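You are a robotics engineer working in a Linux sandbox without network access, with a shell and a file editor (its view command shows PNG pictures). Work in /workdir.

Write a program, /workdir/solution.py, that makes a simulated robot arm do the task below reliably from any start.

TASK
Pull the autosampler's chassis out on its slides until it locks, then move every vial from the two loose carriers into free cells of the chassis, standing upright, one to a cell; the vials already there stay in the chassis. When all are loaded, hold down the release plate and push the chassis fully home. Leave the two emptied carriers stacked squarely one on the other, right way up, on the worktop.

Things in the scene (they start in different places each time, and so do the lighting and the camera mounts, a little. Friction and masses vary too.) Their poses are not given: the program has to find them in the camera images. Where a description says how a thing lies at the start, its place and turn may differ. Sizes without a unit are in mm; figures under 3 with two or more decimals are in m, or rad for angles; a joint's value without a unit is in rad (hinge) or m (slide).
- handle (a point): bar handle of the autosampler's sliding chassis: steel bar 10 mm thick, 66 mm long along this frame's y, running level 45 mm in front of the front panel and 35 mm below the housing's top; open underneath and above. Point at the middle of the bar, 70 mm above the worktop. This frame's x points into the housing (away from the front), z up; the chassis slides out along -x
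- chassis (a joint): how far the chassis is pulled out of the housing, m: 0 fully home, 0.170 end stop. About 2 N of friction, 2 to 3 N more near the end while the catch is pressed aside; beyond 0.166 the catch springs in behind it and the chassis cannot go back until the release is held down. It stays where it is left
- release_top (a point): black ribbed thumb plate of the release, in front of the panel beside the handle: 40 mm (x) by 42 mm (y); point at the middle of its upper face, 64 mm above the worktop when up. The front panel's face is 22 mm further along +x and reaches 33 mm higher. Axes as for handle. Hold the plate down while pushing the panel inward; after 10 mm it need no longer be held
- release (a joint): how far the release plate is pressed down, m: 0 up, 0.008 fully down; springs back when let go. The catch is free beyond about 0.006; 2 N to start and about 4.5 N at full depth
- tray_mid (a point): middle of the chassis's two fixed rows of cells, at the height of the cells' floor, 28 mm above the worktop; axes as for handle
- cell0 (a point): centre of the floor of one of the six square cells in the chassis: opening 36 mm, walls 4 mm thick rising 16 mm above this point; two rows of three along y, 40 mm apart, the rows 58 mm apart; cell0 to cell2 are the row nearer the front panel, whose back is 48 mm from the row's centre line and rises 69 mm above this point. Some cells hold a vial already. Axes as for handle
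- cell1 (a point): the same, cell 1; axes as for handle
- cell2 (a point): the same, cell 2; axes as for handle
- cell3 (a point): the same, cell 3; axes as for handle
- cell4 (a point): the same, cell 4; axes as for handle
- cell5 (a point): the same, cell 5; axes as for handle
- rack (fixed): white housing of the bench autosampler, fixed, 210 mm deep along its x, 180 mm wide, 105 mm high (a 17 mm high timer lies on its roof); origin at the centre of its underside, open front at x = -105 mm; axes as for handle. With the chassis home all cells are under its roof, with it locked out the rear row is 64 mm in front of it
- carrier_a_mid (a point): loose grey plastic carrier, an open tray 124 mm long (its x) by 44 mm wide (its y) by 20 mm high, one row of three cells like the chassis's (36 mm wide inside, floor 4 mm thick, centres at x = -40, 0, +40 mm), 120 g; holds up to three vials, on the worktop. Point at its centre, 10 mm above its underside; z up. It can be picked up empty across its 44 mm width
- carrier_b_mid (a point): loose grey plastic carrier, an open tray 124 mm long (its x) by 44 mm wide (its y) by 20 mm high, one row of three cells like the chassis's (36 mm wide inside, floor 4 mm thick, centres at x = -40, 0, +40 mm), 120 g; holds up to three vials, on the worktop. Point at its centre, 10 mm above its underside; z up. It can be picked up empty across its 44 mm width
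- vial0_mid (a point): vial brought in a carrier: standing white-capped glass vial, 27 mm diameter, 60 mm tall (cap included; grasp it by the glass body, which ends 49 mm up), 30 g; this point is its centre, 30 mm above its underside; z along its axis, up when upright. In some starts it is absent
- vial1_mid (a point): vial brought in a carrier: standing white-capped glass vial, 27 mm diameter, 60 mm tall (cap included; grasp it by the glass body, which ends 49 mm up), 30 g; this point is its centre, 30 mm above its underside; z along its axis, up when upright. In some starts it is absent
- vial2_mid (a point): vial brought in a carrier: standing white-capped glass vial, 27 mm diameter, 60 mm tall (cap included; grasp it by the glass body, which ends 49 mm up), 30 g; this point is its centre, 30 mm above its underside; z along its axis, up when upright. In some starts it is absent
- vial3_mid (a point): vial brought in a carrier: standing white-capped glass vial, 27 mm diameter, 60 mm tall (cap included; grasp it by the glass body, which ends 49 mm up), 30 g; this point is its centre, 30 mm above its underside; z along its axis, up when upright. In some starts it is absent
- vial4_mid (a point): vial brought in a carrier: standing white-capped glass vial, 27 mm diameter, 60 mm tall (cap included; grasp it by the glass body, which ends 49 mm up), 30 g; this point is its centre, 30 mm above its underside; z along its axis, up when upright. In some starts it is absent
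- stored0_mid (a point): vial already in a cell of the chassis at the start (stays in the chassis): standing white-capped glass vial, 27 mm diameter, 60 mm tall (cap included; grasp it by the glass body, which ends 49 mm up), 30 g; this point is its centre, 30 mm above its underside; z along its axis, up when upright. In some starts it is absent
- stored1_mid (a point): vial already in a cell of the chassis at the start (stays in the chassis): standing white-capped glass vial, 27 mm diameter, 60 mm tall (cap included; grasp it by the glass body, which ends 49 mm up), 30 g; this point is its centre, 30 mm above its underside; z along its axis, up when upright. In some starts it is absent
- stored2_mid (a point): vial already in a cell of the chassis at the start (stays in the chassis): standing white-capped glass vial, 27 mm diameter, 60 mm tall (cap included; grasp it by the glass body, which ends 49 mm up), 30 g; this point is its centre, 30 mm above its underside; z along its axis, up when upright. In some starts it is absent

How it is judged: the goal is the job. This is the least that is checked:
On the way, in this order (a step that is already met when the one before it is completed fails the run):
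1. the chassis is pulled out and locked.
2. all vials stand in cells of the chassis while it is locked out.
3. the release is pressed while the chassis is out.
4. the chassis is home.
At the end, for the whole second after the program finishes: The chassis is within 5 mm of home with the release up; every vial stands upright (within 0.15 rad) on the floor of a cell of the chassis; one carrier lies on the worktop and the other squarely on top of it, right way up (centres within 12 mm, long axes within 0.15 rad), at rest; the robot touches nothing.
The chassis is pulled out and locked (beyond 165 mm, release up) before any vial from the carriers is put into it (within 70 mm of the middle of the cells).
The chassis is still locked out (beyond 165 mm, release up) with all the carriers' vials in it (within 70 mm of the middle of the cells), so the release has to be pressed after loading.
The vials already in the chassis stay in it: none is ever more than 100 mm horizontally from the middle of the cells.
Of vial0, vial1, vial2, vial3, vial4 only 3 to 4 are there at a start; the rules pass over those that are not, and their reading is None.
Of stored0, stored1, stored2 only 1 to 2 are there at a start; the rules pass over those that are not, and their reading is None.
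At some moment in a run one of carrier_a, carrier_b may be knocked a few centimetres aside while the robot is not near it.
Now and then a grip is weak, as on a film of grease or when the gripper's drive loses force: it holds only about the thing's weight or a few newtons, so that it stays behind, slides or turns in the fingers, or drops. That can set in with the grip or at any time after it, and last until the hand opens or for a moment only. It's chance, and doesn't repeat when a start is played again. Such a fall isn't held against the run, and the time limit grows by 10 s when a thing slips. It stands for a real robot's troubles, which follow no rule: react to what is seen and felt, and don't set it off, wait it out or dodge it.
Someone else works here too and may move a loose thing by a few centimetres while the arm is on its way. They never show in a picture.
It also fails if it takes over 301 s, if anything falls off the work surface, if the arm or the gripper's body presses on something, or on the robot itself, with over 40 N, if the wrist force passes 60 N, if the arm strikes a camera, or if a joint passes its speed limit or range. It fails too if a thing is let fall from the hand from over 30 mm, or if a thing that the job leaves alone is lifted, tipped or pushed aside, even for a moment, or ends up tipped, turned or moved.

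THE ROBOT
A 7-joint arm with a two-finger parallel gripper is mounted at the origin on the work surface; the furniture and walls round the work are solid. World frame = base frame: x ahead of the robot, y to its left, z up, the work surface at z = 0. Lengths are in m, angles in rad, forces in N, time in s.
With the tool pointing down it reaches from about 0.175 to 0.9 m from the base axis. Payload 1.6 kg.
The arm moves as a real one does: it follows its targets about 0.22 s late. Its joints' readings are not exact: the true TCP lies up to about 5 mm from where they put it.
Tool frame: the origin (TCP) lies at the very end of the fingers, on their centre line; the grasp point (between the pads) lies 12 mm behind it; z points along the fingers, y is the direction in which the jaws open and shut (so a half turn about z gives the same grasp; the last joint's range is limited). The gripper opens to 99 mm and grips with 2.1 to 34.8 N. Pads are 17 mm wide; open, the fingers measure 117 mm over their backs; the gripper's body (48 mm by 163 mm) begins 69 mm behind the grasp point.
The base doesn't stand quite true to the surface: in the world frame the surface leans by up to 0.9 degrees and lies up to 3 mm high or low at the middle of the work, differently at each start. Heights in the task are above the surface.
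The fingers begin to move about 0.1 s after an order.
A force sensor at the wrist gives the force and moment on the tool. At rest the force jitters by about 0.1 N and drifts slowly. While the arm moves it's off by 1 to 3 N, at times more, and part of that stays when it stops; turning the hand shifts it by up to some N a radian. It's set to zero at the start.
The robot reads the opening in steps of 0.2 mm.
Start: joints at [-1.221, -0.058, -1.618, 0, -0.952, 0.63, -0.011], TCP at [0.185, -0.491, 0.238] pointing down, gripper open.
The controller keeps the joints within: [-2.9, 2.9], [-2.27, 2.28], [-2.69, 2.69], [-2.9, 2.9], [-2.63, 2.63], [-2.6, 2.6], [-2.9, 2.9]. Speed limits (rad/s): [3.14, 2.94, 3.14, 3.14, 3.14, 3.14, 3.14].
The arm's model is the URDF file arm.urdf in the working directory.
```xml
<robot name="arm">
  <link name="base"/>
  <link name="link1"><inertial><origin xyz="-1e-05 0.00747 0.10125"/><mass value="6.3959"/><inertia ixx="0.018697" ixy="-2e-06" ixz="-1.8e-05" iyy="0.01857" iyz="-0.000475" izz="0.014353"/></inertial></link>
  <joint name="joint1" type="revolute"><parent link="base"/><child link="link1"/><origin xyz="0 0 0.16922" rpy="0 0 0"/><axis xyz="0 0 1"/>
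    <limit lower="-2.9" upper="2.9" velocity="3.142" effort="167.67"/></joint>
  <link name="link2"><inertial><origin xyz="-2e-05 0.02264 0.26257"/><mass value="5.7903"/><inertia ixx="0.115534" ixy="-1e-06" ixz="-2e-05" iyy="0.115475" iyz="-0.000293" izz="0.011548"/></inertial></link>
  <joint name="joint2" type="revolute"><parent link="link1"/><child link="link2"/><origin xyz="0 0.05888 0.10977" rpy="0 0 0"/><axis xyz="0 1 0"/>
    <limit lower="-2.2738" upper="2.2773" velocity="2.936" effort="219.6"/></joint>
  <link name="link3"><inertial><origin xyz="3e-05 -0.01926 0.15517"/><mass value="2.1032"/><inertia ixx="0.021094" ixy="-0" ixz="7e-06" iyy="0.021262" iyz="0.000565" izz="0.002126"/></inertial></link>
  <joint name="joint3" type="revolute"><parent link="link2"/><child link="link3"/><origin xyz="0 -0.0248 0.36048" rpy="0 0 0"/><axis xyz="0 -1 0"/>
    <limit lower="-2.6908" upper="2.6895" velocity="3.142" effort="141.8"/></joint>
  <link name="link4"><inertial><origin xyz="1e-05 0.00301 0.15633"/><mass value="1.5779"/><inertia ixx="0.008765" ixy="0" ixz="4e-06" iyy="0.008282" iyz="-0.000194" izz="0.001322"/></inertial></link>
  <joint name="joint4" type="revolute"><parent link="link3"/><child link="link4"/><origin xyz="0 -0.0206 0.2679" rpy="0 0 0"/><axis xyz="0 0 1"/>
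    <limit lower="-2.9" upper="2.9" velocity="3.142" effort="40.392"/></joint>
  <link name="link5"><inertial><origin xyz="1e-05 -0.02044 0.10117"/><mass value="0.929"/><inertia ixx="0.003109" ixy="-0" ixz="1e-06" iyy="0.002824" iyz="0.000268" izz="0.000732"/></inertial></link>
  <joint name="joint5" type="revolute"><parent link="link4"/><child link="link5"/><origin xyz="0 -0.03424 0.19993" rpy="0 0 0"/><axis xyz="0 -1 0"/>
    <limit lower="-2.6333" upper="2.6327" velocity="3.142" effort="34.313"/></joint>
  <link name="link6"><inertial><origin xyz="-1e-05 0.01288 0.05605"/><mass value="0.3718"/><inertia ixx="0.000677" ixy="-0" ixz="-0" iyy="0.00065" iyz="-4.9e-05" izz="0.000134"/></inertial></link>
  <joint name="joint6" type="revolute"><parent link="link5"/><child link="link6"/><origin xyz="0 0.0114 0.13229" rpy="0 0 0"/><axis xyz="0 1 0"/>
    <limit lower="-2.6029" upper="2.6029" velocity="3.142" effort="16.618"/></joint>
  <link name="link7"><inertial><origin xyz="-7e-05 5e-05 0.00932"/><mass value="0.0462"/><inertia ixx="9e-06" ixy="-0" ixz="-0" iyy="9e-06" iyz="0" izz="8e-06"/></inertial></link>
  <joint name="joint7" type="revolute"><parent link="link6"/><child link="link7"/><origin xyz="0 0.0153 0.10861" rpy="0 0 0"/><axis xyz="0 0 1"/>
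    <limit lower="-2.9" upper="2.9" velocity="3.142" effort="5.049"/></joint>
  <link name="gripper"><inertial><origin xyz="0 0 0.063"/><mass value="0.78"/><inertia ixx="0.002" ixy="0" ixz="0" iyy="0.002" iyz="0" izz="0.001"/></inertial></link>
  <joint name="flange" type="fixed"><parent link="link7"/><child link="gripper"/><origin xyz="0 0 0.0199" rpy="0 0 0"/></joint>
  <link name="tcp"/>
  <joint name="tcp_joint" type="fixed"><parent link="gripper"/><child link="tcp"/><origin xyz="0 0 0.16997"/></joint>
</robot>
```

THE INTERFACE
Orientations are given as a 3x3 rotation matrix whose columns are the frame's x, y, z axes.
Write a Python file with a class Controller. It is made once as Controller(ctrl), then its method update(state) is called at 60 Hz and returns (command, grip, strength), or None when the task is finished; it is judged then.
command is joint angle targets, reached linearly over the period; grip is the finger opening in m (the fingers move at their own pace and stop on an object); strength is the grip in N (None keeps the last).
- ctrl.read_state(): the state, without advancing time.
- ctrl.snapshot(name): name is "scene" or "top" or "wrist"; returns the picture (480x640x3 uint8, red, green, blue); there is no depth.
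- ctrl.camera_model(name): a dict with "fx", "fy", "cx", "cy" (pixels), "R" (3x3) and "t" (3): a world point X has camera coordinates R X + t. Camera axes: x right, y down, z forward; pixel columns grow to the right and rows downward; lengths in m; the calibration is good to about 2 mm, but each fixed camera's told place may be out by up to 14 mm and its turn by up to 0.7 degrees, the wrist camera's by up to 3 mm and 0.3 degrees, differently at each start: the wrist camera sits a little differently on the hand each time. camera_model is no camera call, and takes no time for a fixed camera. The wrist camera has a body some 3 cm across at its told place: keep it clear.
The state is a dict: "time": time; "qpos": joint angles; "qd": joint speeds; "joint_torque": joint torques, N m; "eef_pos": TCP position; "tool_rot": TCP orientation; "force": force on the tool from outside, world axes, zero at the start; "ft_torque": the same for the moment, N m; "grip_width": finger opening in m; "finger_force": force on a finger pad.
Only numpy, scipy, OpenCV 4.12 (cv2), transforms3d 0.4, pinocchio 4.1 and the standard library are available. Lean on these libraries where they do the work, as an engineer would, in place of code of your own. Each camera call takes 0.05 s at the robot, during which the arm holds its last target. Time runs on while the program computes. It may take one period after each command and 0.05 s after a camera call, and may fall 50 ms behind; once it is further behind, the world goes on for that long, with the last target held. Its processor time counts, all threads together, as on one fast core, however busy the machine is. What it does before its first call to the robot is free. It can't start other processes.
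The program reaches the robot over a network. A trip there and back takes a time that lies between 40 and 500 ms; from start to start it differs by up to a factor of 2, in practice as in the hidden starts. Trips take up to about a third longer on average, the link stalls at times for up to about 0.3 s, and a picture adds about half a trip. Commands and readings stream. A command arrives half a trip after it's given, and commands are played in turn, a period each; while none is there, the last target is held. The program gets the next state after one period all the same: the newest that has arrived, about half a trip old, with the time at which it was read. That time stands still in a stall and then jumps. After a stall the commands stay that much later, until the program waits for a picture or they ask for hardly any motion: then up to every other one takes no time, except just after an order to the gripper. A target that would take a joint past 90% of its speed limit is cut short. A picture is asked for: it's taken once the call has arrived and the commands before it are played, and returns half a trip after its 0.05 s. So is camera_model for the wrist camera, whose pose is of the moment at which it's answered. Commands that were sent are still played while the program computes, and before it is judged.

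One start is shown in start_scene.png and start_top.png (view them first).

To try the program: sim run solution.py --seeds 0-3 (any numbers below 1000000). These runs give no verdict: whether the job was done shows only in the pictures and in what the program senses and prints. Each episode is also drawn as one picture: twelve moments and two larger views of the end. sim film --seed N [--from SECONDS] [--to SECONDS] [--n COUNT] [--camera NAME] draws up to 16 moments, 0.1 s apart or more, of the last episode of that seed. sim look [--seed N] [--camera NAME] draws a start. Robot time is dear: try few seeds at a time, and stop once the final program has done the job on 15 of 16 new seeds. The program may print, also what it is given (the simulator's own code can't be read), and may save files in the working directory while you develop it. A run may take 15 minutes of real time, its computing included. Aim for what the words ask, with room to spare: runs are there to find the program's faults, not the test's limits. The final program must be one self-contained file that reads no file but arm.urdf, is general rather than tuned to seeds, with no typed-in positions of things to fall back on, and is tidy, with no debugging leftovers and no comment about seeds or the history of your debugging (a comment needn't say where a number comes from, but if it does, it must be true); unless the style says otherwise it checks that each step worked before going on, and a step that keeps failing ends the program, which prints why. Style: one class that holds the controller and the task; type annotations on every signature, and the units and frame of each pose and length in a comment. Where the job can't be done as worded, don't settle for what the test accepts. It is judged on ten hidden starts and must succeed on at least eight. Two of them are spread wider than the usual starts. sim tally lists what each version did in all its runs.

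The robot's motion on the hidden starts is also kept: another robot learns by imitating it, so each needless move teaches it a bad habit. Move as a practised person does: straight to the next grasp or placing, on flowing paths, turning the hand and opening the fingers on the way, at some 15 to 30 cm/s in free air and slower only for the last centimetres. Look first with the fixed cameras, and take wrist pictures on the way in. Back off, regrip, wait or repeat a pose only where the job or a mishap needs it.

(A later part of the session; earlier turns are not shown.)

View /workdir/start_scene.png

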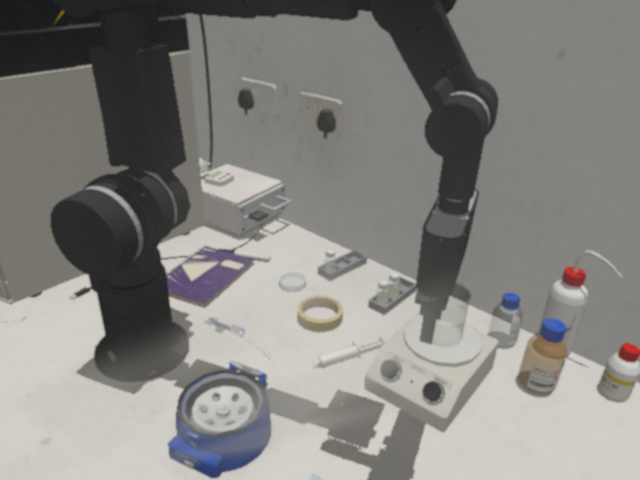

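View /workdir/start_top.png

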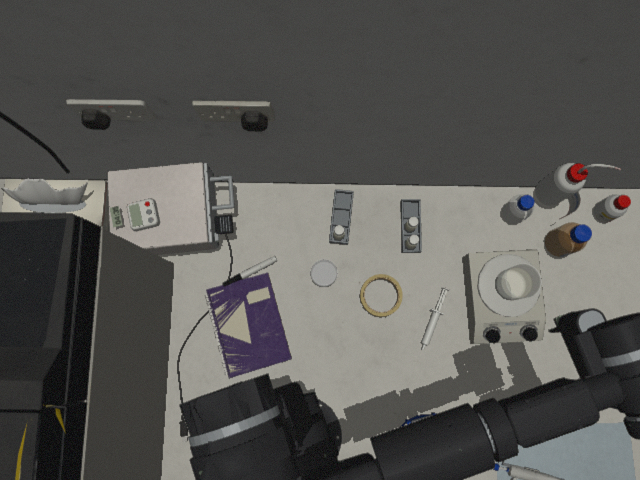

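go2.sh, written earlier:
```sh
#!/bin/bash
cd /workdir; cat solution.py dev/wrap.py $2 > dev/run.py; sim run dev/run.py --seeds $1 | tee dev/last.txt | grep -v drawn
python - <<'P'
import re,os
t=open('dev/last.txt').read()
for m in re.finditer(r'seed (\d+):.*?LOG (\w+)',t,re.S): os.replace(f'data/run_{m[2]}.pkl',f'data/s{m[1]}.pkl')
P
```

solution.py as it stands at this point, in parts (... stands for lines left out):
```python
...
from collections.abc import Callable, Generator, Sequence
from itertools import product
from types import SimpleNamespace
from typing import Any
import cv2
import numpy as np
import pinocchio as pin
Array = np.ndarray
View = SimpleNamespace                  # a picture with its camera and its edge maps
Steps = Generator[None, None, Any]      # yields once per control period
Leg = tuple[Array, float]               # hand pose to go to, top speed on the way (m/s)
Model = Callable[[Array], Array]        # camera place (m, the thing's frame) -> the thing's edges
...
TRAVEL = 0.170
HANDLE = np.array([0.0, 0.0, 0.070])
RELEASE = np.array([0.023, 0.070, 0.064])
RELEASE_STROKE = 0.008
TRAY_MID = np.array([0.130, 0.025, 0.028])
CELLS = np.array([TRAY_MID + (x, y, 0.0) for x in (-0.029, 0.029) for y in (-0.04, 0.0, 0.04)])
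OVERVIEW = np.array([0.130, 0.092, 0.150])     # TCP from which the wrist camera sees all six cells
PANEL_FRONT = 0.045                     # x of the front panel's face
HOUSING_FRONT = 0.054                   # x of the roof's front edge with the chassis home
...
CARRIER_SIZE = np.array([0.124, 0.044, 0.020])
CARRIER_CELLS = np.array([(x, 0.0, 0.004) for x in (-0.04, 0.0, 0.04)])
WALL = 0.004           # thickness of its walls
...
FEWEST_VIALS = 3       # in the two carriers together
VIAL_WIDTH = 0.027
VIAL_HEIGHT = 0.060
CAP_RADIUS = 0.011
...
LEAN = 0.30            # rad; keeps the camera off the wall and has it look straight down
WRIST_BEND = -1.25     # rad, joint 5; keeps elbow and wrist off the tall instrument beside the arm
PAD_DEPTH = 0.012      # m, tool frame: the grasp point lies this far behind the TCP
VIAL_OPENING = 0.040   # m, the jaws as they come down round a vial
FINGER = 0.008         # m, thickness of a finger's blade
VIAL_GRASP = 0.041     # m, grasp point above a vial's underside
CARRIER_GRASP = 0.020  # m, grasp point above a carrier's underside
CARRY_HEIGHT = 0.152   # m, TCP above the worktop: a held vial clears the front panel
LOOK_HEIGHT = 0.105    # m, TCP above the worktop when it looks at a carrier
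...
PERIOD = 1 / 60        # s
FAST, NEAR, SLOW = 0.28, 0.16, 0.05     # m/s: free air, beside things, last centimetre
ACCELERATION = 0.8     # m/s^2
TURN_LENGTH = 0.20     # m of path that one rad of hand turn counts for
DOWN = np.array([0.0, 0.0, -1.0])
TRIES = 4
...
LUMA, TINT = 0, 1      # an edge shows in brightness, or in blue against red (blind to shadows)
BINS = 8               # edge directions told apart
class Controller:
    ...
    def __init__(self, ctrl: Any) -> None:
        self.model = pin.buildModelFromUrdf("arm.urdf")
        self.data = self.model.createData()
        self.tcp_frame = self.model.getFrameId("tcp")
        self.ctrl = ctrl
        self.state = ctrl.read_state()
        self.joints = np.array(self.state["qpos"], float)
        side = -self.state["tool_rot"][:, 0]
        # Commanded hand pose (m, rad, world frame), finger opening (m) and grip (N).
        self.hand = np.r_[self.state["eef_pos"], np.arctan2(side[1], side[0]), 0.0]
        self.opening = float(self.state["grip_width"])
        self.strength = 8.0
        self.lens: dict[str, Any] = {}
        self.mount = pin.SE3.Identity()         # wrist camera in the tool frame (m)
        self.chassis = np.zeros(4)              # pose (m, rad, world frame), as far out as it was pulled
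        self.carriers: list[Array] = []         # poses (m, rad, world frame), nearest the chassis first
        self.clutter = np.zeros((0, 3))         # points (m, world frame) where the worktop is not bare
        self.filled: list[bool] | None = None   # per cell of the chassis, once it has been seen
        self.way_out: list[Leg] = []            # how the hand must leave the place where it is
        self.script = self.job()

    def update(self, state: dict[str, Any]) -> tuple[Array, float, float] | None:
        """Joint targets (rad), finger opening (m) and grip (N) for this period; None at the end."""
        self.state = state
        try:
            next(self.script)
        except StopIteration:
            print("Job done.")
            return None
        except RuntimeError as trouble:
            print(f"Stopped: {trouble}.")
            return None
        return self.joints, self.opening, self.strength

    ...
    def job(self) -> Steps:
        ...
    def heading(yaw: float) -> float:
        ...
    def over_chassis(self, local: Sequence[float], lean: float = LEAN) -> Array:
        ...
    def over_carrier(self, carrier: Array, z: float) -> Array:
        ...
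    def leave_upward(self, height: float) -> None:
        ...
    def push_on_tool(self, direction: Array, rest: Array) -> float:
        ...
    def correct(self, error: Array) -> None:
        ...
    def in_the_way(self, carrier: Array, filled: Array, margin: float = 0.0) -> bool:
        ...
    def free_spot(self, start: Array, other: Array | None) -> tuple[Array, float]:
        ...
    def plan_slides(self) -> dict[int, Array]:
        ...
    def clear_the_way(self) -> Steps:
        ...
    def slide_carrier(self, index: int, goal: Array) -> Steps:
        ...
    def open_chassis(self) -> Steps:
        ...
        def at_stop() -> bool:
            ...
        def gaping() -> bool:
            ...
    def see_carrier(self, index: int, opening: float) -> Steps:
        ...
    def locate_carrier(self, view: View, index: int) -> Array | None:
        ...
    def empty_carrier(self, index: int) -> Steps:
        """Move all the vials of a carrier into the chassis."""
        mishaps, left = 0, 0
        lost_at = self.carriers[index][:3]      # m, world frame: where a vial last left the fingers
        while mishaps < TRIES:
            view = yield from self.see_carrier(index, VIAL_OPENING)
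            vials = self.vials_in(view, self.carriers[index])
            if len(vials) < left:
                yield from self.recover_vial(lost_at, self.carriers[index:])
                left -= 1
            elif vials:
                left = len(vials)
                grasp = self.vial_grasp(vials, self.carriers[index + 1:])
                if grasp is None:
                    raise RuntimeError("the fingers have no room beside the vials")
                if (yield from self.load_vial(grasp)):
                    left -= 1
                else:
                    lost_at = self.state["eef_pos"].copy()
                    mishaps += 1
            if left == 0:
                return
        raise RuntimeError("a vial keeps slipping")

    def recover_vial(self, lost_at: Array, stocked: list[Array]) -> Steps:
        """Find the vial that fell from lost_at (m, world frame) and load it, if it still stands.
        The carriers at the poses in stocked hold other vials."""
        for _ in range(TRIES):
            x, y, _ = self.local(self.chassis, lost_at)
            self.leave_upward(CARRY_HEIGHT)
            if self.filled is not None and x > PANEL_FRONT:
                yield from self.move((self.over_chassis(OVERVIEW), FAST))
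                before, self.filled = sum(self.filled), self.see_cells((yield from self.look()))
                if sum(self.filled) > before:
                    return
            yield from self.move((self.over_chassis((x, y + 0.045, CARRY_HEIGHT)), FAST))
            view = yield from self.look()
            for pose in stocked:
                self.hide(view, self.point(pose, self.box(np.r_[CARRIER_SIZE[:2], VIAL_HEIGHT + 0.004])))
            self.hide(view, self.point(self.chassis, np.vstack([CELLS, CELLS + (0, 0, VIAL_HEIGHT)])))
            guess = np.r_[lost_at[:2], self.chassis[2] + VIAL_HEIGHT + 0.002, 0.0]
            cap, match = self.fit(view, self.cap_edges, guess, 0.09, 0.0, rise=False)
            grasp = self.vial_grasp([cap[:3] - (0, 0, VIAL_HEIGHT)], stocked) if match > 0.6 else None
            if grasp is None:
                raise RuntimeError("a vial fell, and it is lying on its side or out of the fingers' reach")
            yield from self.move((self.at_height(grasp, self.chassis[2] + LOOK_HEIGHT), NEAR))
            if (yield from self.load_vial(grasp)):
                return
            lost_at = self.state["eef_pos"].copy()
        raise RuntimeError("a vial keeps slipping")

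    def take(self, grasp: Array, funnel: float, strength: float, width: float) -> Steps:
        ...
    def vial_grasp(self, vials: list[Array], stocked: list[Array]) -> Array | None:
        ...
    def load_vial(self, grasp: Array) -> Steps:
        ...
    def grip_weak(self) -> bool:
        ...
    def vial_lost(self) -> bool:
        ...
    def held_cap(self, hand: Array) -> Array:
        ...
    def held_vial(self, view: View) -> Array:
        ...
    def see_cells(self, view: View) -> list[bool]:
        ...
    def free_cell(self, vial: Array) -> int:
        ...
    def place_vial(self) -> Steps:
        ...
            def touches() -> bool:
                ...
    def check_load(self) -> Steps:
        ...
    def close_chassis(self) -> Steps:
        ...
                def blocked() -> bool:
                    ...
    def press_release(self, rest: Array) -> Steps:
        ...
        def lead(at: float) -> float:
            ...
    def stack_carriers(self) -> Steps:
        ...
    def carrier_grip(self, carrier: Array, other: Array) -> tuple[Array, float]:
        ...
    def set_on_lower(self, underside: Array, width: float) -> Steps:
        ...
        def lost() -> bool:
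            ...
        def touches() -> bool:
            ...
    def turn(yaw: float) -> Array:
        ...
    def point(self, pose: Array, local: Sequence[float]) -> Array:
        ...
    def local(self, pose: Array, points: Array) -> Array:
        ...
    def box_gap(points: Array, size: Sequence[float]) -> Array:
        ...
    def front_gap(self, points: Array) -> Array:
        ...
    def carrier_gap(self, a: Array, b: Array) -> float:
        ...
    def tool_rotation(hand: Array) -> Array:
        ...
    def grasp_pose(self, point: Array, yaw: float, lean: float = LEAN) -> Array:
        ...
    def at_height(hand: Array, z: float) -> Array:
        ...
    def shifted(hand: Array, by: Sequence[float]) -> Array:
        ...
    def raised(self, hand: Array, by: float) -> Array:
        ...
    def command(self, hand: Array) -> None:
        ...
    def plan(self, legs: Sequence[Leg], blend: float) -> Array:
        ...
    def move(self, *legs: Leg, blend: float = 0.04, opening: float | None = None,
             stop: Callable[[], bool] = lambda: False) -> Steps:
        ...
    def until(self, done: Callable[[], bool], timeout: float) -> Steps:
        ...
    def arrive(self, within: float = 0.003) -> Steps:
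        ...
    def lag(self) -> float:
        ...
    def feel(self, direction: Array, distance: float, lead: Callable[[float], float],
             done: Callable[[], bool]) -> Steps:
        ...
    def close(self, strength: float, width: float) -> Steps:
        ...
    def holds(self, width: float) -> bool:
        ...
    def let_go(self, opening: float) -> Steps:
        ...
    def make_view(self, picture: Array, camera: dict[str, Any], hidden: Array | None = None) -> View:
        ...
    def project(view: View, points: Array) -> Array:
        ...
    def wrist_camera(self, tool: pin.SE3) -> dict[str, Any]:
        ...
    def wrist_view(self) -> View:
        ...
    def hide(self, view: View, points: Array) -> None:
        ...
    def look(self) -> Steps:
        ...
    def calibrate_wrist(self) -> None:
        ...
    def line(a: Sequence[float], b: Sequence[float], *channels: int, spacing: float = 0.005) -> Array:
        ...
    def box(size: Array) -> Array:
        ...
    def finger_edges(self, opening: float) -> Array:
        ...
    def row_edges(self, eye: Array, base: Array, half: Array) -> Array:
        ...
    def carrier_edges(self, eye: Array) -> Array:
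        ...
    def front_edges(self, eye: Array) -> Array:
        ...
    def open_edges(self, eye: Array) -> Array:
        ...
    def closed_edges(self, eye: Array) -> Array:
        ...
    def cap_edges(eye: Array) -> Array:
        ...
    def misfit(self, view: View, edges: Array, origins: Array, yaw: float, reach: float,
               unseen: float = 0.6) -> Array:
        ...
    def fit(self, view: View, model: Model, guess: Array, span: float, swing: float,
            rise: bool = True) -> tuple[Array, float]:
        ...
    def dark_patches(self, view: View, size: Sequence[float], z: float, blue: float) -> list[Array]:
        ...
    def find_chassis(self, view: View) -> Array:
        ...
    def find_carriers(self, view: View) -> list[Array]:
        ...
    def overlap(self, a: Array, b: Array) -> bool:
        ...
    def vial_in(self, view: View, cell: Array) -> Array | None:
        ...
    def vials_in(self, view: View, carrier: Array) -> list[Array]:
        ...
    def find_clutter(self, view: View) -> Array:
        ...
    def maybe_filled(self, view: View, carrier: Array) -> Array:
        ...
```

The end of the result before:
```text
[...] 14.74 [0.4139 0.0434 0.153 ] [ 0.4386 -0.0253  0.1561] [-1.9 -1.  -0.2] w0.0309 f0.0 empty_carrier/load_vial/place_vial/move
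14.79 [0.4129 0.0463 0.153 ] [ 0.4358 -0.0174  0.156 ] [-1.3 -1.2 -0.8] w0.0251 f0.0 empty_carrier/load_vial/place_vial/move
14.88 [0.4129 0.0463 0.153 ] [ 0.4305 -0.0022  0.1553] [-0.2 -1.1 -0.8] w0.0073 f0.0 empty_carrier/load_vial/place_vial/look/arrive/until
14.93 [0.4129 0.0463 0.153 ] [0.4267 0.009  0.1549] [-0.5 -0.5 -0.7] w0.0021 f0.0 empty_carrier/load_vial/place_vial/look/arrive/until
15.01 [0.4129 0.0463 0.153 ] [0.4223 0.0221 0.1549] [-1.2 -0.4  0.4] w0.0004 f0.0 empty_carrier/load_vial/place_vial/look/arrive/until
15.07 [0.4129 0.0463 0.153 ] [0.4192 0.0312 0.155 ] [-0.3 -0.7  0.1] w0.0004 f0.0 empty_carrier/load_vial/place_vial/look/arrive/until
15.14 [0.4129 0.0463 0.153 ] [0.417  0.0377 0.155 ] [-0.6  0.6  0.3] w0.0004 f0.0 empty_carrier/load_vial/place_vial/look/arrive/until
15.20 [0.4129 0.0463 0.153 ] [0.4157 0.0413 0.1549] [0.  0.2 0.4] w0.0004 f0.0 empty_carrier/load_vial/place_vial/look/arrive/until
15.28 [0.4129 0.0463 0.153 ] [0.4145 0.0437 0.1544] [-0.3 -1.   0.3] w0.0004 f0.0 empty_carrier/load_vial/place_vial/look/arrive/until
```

```bash
cd /workdir && cat > dev/p12.py <<'E'
exec(open('dev/ed.py').read())
rep('''        lost_at = self.carriers[index][:3]      # m, world frame: where a vial last left the fingers
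''','')
rep("recover_vial(lost_at, self","recover_vial(self")
rep('''                    lost_at = self.state["eef_pos"].copy()
''','')
rep('''            lost_at = self.state["eef_pos"].copy()
''','')
rep('''lost_at: Array, stocked: list[Array]) -> Steps:
        """Find the vial that fell from lost_at (m, world frame) and load it, if it still stands.
        The carriers at the poses in stocked hold other vials."""''','''stocked: list[Array]) -> Steps:
        """Find the vial that fell from the fingers and load it, if it still stands. The carriers at
        the poses in stocked hold other vials."""''')
rep("self.local(self.chassis, lost_at)","self.local(self.chassis, self.last_held)")
rep("lost_at[:2]","self.last_held[:2]")
rep('''        self.state = state
        try:''','''        self.state = state
        if state["finger_force"] > 0.05 and not self.vial_lost():
            self.last_held = np.array(state["eef_pos"])
        try:''')
rep('''        self.way_out: list''','''        self.last_held = self.hand[:3].copy()   # TCP (m, world frame) when the jaws last felt a thing
        self.way_out: list''')
save()
E
python dev/p12.py; python -m pyflakes solution.py; sed -i 's/_weak=True/_weak=False/' dev/drop.py; dev/go2.sh 406 dev/drop.py; python dev/rep.py 406 | cut -c1-150 | sed -n '24,200p'
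```

```text
seed 406: ran (18.86 s, 0.88 s of it while the program computed)
  peaks (forces smoothed over 0.04 s; joint_speed as a share of its limit): {'wrist_N': 13.34, 'joint_speed': 0.45}
  printed:
    LOG 66ba1e05
    The vial slipped from the fingers.
    Stopped: a vial fell, and it is lying on its side or out of the fingers' reach.
1 run
          fit cap_edges vial_in [ 0.5248 -0.1709  0.0655  0.    ] d [-1.7 -0.5  0.   0. ] 0.88
  9.45 empty_carrier/load_vial/take/move                            [ 0.4766 -0.1833  0.1097] w0.0399 prevpeak 2.0 [-1.2 -1.1  0.1]
 10.80 empty_carrier/load_vial/take/arrive/until                    [ 0.4898 -0.1832  0.0668] w0.0399 prevpeak 2.7 [-1.6 -0.3  1.1]
 11.07 empty_carrier/load_vial/take/close/until                     [ 0.4881 -0.1827  0.0384] w0.0399 prevpeak 2.0 [-0.9 -1.1 -0.6]
 11.37 empty_carrier/load_vial/place_vial/move                      [ 0.4896 -0.1833  0.0363] w0.0263 prevpeak 1.6 [-0.9 -1.1 -0.5]
 13.09 empty_carrier/load_vial/place_vial/look/arrive/until         [ 0.4333 -0.0117  0.1546] w0.0105 prevpeak 7.2 [-0.4 -0.3 -0.2]
 13.72 PIC wrist place_vial
 13.51 empty_carrier/see_carrier/move                               [0.4139 0.0434 0.1539] w0.0004 prevpeak 1.4 [-0.7 -0.8 -0.5]
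 15.05 empty_carrier/see_carrier/look/arrive/until                  [ 0.4573 -0.1216  0.1203] w0.0399 prevpeak 3.1 [-1.1 -0.6 -0.3]
 15.77 PIC wrist see_carrier
          fit carrier_edges locate_carrier [ 0.4893 -0.1837  0.002   0.3292] d [ 0.5 -0.3  0.5 -3.3] 0.78
          fit cap_edges vial_in [ 0.4873 -0.1822  0.066   0.    ] d [-2.   1.5  0.   0. ] 0.39
          fit cap_edges vial_in [ 0.5254 -0.1716  0.066   0.    ] d [-1.7 -0.8  0.   0. ] 0.84
 15.54 empty_carrier/recover_vial/move                              [ 0.4733 -0.1858  0.106 ] w0.0399 prevpeak 2.2 [-0.8 -0.9 -0.2]
 16.80 empty_carrier/recover_vial/look/arrive/until                 [ 0.451  -0.1633  0.1562] w0.0399 prevpeak 2.5 [-1.2 -1.3 -1. ]
 17.44 PIC wrist recover_vial
          fit cap_edges recover_vial [ 0.4104 -0.1553  0.0655  0.    ] d [-66.2 -11.8   0.    0. ] 0.48
 17.23                                                              [ 0.4331 -0.1442  0.1574] w0.0399 prevpeak 2.1 [-1.  -0.7 -0.4]
```

View /workdir/m1.png

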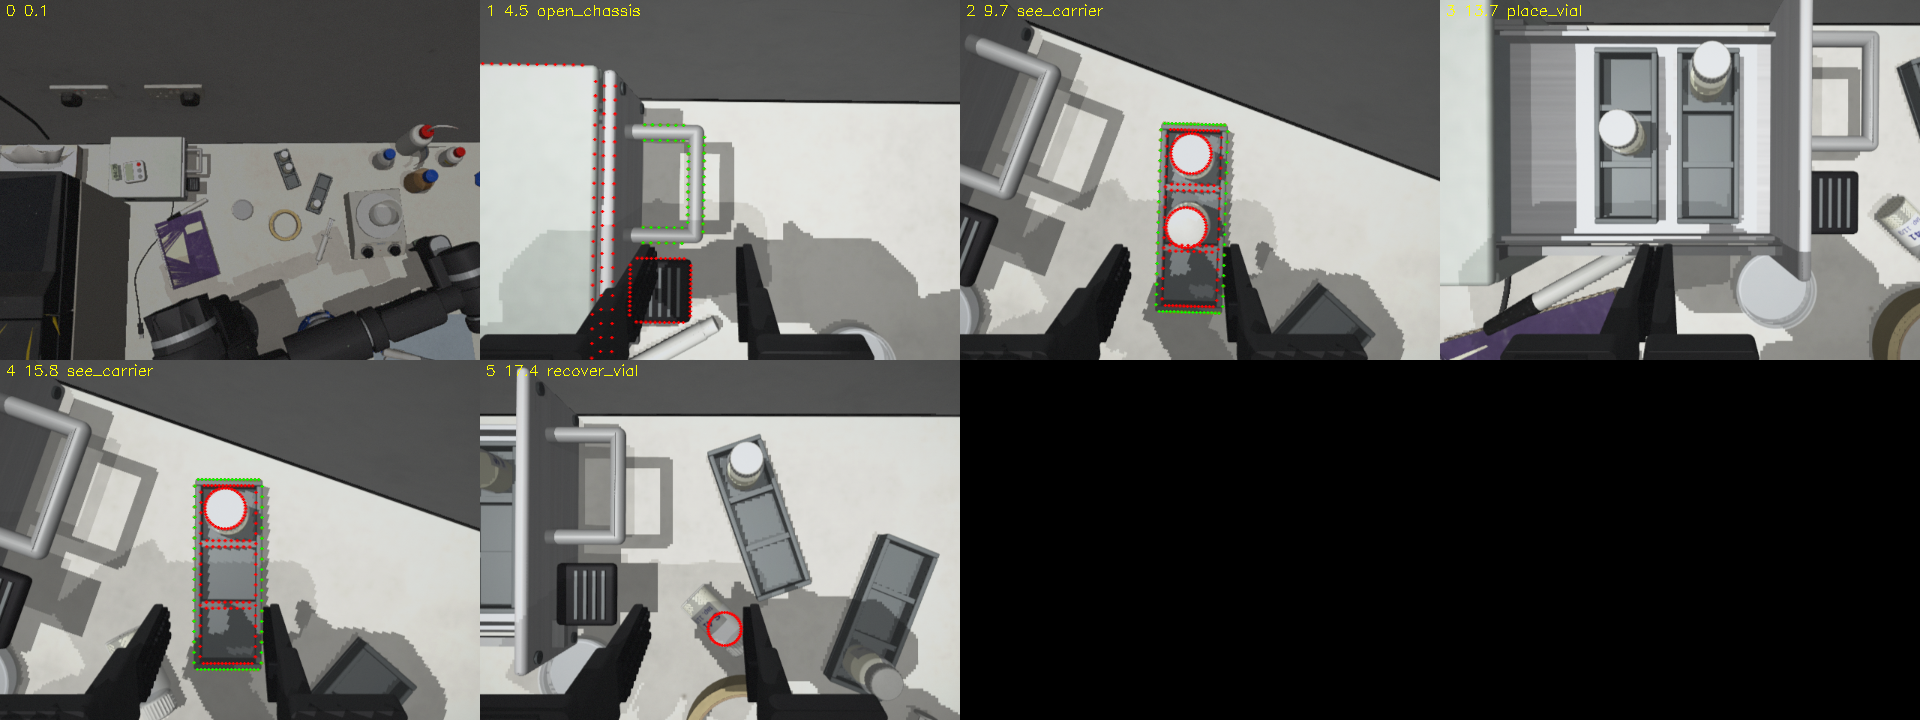

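```bash
cd /workdir && cat > dev/drop.py <<'E'

_Log=Controller
class Controller(_Log):
    _done=False
    def place_vial(s):
        if s._done: return (yield from super().place_vial())
        s._done=True
        g=s.hand.copy(); g[:2]=(0.455,-0.140); g[2]-=0.002
        yield from s.move((s.raised(g,0.1),FAST),(g,0.1)); yield from s.arrive()
        yield from s.let_go(VIAL_OPENING); s.leave_upward(0.135)
        return False
E
dev/go2.sh 406 dev/drop.py; python dev/rep.py 406 | cut -c1-150 | sed -n '30,100p'
```

```text
seed 406: ran (57.69 s, 2.15 s of it while the program computed)
  peaks (forces smoothed over 0.04 s; joint_speed as a share of its limit): {'wrist_N': 22.91, 'joint_speed': 0.45}; upsets: ['carrier_b knocked at 20.2 s']
  printed:
    LOG cd7e6d4d
    The vial slipped from the fingers.
    The carrier has moved; following it.
    Job done.
1 run
 13.60 empty_carrier/load_vial/place_vial/let_go/until              [ 0.4543 -0.1396  0.0353] w0.0263 prevpeak 1.9 [-0.1 -1.3 -0.8]
 13.84 empty_carrier/see_carrier/move                               [ 0.4554 -0.1402  0.0336] w0.0282 prevpeak 1.6 [-0.6 -1.   0.1]
 15.01 empty_carrier/see_carrier/look/arrive/until                  [ 0.4629 -0.1575  0.1241] w0.0399 prevpeak 2.4 [-1.2 -0.5  0.9]
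 15.62 PIC wrist see_carrier
          fit carrier_edges locate_carrier [ 0.4898 -0.1839  0.0025  0.3324] d [ 1.4 -0.5  1.5  3.3] 0.79
          fit cap_edges vial_in [ 0.4866 -0.1822  0.0665  0.    ] d [-3.2  1.8  0.   0. ] 0.33
          fit cap_edges vial_in [ 0.5256 -0.1713  0.0665  0.    ] d [-2.  -0.5  0.   0. ] 0.83
 15.41 empty_carrier/recover_vial/move                              [ 0.4723 -0.1861  0.1055] w0.0399 prevpeak 2.0 [-0.6 -0.6  0. ]
 16.69 empty_carrier/recover_vial/look/arrive/until                 [ 0.4373 -0.1599  0.1563] w0.0399 prevpeak 2.5 [-0.2 -0.5 -0.1]
 17.35 PIC wrist recover_vial
          fit cap_edges recover_vial [ 0.4524 -0.1401  0.065   0.    ] d [-3.  0.  0.  0.] 0.75
 17.13 empty_carrier/recover_vial/move                              [ 0.412  -0.1408  0.1567] w0.0399 prevpeak 2.1 [-1.2 -0.6 -0.6]
 17.96 empty_carrier/recover_vial/load_vial/take/move               [ 0.4313 -0.1401  0.1338] w0.0399 prevpeak 1.8 [-1.5  0.   0.3]
 18.65 empty_carrier/recover_vial/load_vial/take/arrive/until       [ 0.4562 -0.1404  0.0698] w0.0399 prevpeak 2.2 [ 0.3 -0.   0.2]
 18.97 empty_carrier/recover_vial/load_vial/take/close/until        [ 0.4551 -0.1398  0.0375] w0.0399 prevpeak 1.5 [-0.8 -0.8 -0.3]
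 19.28 empty_carrier/recover_vial/load_vial/place_vial/place_vial/move [ 0.4562 -0.1404  0.0357] w0.0261 prevpeak 1.5 [-0.9 -1.4  0. ]
 20.84 empty_carrier/recover_vial/load_vial/place_vial/place_vial/look/arrive/until [0.4245 0.0031 0.1553] w0.0261 prevpeak 7.8 [-1.6  0.2  0.2]
 21.43 PIC wrist place_vial
          fit cap_edges held_vial [0.4105 0.0451 0.1839 0.    ] d [ 0.5 -0.3  0.   0. ] 0.57
          fit open_edges see_cells [ 0.5034 -0.085   0.003   1.5628] d [-0.5 -0.5  0.   0. ] 0.72
          fit cap_edges vial_in [0.5184 0.0164 0.091  0.    ] d [-0.8  0.5  0.   0. ] 0.82
          fit cap_edges vial_in [0.4789 0.0725 0.091  0.    ] d [-0.7 -1.8  0.   0. ] 0.90
          fit cap_edges vial_in [0.4452 0.07   0.091  0.    ] d [ 5.5 -4.5  0.   0. ] 0.35
 21.23 empty_carrier/recover_vial/load_vial/place_vial/place_vial/move [0.414  0.0438 0.154 ] w0.0261 prevpeak 2.7 [-0.7 -0.5  0.1]
 22.88 empty_carrier/recover_vial/load_vial/place_vial/place_vial/until [0.4417 0.0165 0.0776] w0.0261 prevpeak 2.5 [-0.4 -0.2 -0. ]
 23.14 empty_carrier/recover_vial/load_vial/place_vial/place_vial/let_go/until [0.4424 0.0167 0.0644] w0.0261 prevpeak 2.2 [-2.7  1.  14.3]
 23.39 empty_carrier/see_carrier/move                               [0.4444 0.0167 0.0634] w0.0293 prevpeak 16.7 [-1.  -0.9  0. ]
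 24.89 empty_carrier/see_carrier/look/arrive/until                  [ 0.4687 -0.1401  0.116 ] w0.0399 prevpeak 1.9 [ 0.7 -1.  -0.6]
 25.51 PIC wrist see_carrier
          fit carrier_edges locate_carrier [ 0.489  -0.1839  0.0015  0.3259] d [-0.8  0.  -1.  -6.5] 0.77
          fit cap_edges vial_in [ 0.4875 -0.1819  0.0655  0.    ] d [-1.5  2.   0.   0. ] 0.33
          fit cap_edges vial_in [ 0.5251 -0.1716  0.0655  0.    ] d [-1.7 -0.5  0.   0. ] 0.84
 25.29 empty_carrier/load_vial/take/move                            [ 0.4753 -0.186   0.1081] w0.0399 prevpeak 2.2 [-0.6 -0.8  0. ]
 26.67 empty_carrier/load_vial/take/arrive/until                    [ 0.527  -0.1723  0.066 ] w0.0399 prevpeak 2.3 [-0.2 -0.2  0.9]
 26.94 empty_carrier/load_vial/take/close/until                     [ 0.5274 -0.1717  0.0383] w0.0399 prevpeak 2.7 [-0.9 -0.4 -0.3]
 27.24 empty_carrier/load_vial/place_vial/place_vial/move           [ 0.529  -0.1721  0.0364] w0.0291 prevpeak 1.4 [-0.8  0.3  0.4]
 29.74 empty_carrier/load_vial/place_vial/place_vial/until          [0.5229 0.0733 0.0779] w0.0263 prevpeak 6.9 [-1.5 -1.2 -0.2]
 30.03 empty_carrier/load_vial/place_vial/place_vial/let_go/until   [0.523  0.0737 0.0631] w0.0263 prevpeak 2.4 [-0.9 -0.9 -0.8]
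 30.27 empty_carrier/see_carrier/move                               [0.5237 0.0739 0.0618] w0.0274 prevpeak 5.6 [-0.8 -0.8  0.4]
 32.33 empty_carrier/see_carrier/look/arrive/until                  [ 0.4134 -0.229   0.1119] w0.0399 prevpeak 3.8 [-1.4 -0.4  0.5]
 32.96 PIC wrist see_carrier
          fit carrier_edges locate_carrier [ 0.3985 -0.2868  0.0055 -0.2876] d [-13.5 -10.1   2.5  68.5] 0.22
          fit carrier_edges locate_carrier [ 0.4049 -0.2408  0.002  -0.2876] d [-7.1 36.  -1.  68.5] 0.63
 32.73 empty_carrier/see_carrier/move                               [ 0.3985 -0.2689  0.1081] w0.0399 prevpeak 2.2 [-1.  -0.1 -0.2]
 33.66 empty_carrier/see_carrier/look/arrive/until                  [ 0.396  -0.2629  0.1073] w0.0399 prevpeak 2.1 [-1.3 -1.2 -0.5]
 34.25 PIC wrist see_carrier
          fit carrier_edges locate_carrier [ 0.4044 -0.2397  0.0015 -0.2876] d [-0.5  1.  -0.5  0. ] 0.70
          fit cap_edges vial_in [ 0.3666 -0.2234  0.0655  0.    ] d [0.5 5.  0.  0. ] 0.77
 34.01 empty_carrier/load_vial/take/move                            [ 0.3916 -0.239   0.1082] w0.0399 prevpeak 2.5 [-0.3 -0.3 -0. ]
 35.29 empty_carrier/load_vial/take/arrive/until                    [ 0.3726 -0.2257  0.0797] w0.0399 prevpeak 1.7 [-1.3 -1.4  0.5]
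 35.69 empty_carrier/load_vial/take/close/until                     [ 0.3676 -0.2228  0.0379] w0.0399 prevpeak 2.0 [-1.4 -0.7 -0.2]
 36.01 empty_carrier/load_vial/place_vial/place_vial/move           [ 0.3688 -0.2238  0.0358] w0.0261 prevpeak 1.5 [-0.9 -1.4  1.5]
 38.72 empty_carrier/load_vial/place_vial/place_vial/until          [0.4412 0.0742 0.0817] w0.0261 prevpeak 8.1 [-1.6 -0.8 -0.3]
 39.06 empty_carrier/load_vial/place_vial/place_vial/let_go/until   [0.4413 0.0744 0.0628] w0.0261 prevpeak 2.2 [-0.5 -1.  -0.2]
 39.29 check_load/move                                              [0.4418 0.0745 0.0611] w0.0280 prevpeak 3.3 [-1.2 -0.7  0.1]
 40.19 check_load/look/arrive/until                                 [0.4321 0.0643 0.1397] w0.0389 prevpeak 2.3 [-0.1 -0.9  0.4]
 40.83 PIC wrist check_load
          fit open_edges see_cells [ 0.5031 -0.0857  0.003   1.5628] d [-0.3 -0.8  0.   0. ] 0.68
          fit cap_edges vial_in [0.5179 0.0157 0.091  0.    ] d [-1.   0.5  0.   0. ] 0.84
          fit cap_edges vial_in [0.4399 0.016  0.091  0.    ] d [1.  0.3 0.  0. ] 0.87
          fit cap_edges vial_in [0.5189 0.0734 0.091  0.    ] d [-0.5  0.3  0.   0. ] 0.84
          fit cap_edges vial_in [0.4787 0.0715 0.091  0.    ] d [-0.8 -2.   0.   0. ] 0.91
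          fit cap_edges vial_in [0.4394 0.074  0.091  0.    ] d [0.  0.3 0.  0. ] 0.86
 40.59 close_chassis/move                                           [0.4141 0.0473 0.1545] w0.0201 prevpeak 2.3 [-0.6 -0.8  0.6]
 42.21 close_chassis/arrive/until                                   [ 0.4334 -0.0704  0.1088] w0.0201 prevpeak 2.8 [-1.2 -0.2  0.2]
 42.52 close_chassis/press_release/feel                             [ 0.4326 -0.0631  0.0764] w0.0201 prevpeak 2.4 [-1.3 -1.1 -0.3]
 43.79 close_chassis/press_release/move                             [ 0.4337 -0.0623  0.062 ] w0.0201 prevpeak 6.6 [-0.9 -2.3  6.7]
 43.88 close_chassis/feel                                           [ 0.4338 -0.0624  0.0619] w0.0201 prevpeak 8.8 [-1.8 -2.4  8.8]
 45.00 close_chassis/move                                           [ 0.4338 -0.0441  0.0622] w0.0201 prevpeak 11.5 [-1.2 -2.8  6.4]
 46.33 close_chassis/feel                                           [0.4326 0.093  0.0723] w0.0201 prevpeak 7.9 [-1.1 -2.   1.2]
 46.84 stack_carriers/see_carrier/move                              [0.433  0.112  0.0729] w0.0199 prevpeak 10.4 [ -1.8 -10.6  -2.3]
```

```bash
cd /workdir && python dev/rep.py 406 | cut -c1-150 | sed -n '100,140p'; grep drawn dev/last.txt
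```

View /workdir/m1.png

```text
 46.84 stack_carriers/see_carrier/move                              [0.433  0.112  0.0729] w0.0199 prevpeak 10.4 [ -1.8 -10.6  -2.3]
 48.56 stack_carriers/see_carrier/look/arrive/until                 [ 0.4693 -0.1434  0.1097] w0.0568 prevpeak 13.2 [-1.2 -0.3 -0.9]
 49.16 PIC wrist see_carrier
          fit carrier_edges locate_carrier [ 0.489  -0.1836  0.0015  0.3292] d [0.  0.3 0.  3.3] 0.80
          fit carrier_edges locate_carrier [ 0.405  -0.2404  0.0005 -0.3203] d [  0.6  -0.7  -1.  -32.6] 0.28
          fit carrier_edges locate_carrier [ 0.4511 -0.1965  0.0025  0.326 ] d [ 46.7  43.3   1.  613.6] 0.51
 48.92 stack_carriers/take/move                                     [ 0.4746 -0.186   0.1067] w0.0600 prevpeak 2.1 [-0.4 -0.8 -0.3]
 50.26 stack_carriers/take/arrive/until                             [ 0.4897 -0.1829  0.0447] w0.0600 prevpeak 2.4 [-0.9 -1.1 -0.6]
 50.55 stack_carriers/take/close/until                              [ 0.4913 -0.1816  0.0133] w0.0600 prevpeak 2.4 [-0.9 -1.1 -0.6]
 50.87 stack_carriers/set_on_lower/move                             [ 0.493  -0.1826  0.0115] w0.0454 prevpeak 1.8 [-0.7 -0.3  0.5]
 51.91 stack_carriers/set_on_lower/look/arrive/until                [ 0.4492 -0.1542  0.0906] w0.0439 prevpeak 9.2 [-1.8 -0.2  0.4]
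 52.58 PIC wrist set_on_lower
          fit carrier_edges set_on_lower [ 0.4086 -0.132   0.0833  0.3227] d [-1.  -0.5  0.  -3.3] 0.47
          fit carrier_edges locate_carrier [ 0.4387 -0.2041  0.003   0.2509] d [-12.5  -7.6   0.5 -75.1] 0.09
          fit carrier_edges locate_carrier [ 0.4038 -0.241  -0.001  -0.3007] d [ -47.4  -44.6   -3.5 -626.7] 0.57
 52.34 stack_carriers/set_on_lower/move                             [ 0.4149 -0.1316  0.0934] w0.0439 prevpeak 3.3 [-0.8 -0.9 -1.1]
 54.46 stack_carriers/set_on_lower/until                            [ 0.4086 -0.2409  0.0511] w0.0439 prevpeak 2.4 [-0.9 -1.2 -1. ]
 54.72 stack_carriers/let_go/until                                  [ 0.4078 -0.2419  0.0316] w0.0439 prevpeak 2.5 [-7.1  2.8 22.8]
 54.97 stack_carriers/see_carrier/move                              [ 0.4102 -0.2434  0.0309] w0.0458 prevpeak 26.2 [-1.9 -0.2 -1.2]
 55.68 stack_carriers/see_carrier/look/arrive/until                 [ 0.4027 -0.2405  0.0828] w0.0581 prevpeak 2.3 [-1.4 -1.8 -0. ]
 56.27 PIC wrist see_carrier
          fit carrier_edges locate_carrier [ 0.4056 -0.2419  0.0215 -0.3007] d [ 1.8 -0.9  2.5  0. ] 0.78
 56.03                                                              [ 0.3916 -0.2376  0.1227] w0.0600 prevpeak 2.3 [-1.1 -0.8  0.1]
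seed 406 drawn, picture: /workdir/pics/film_30_406.png
```

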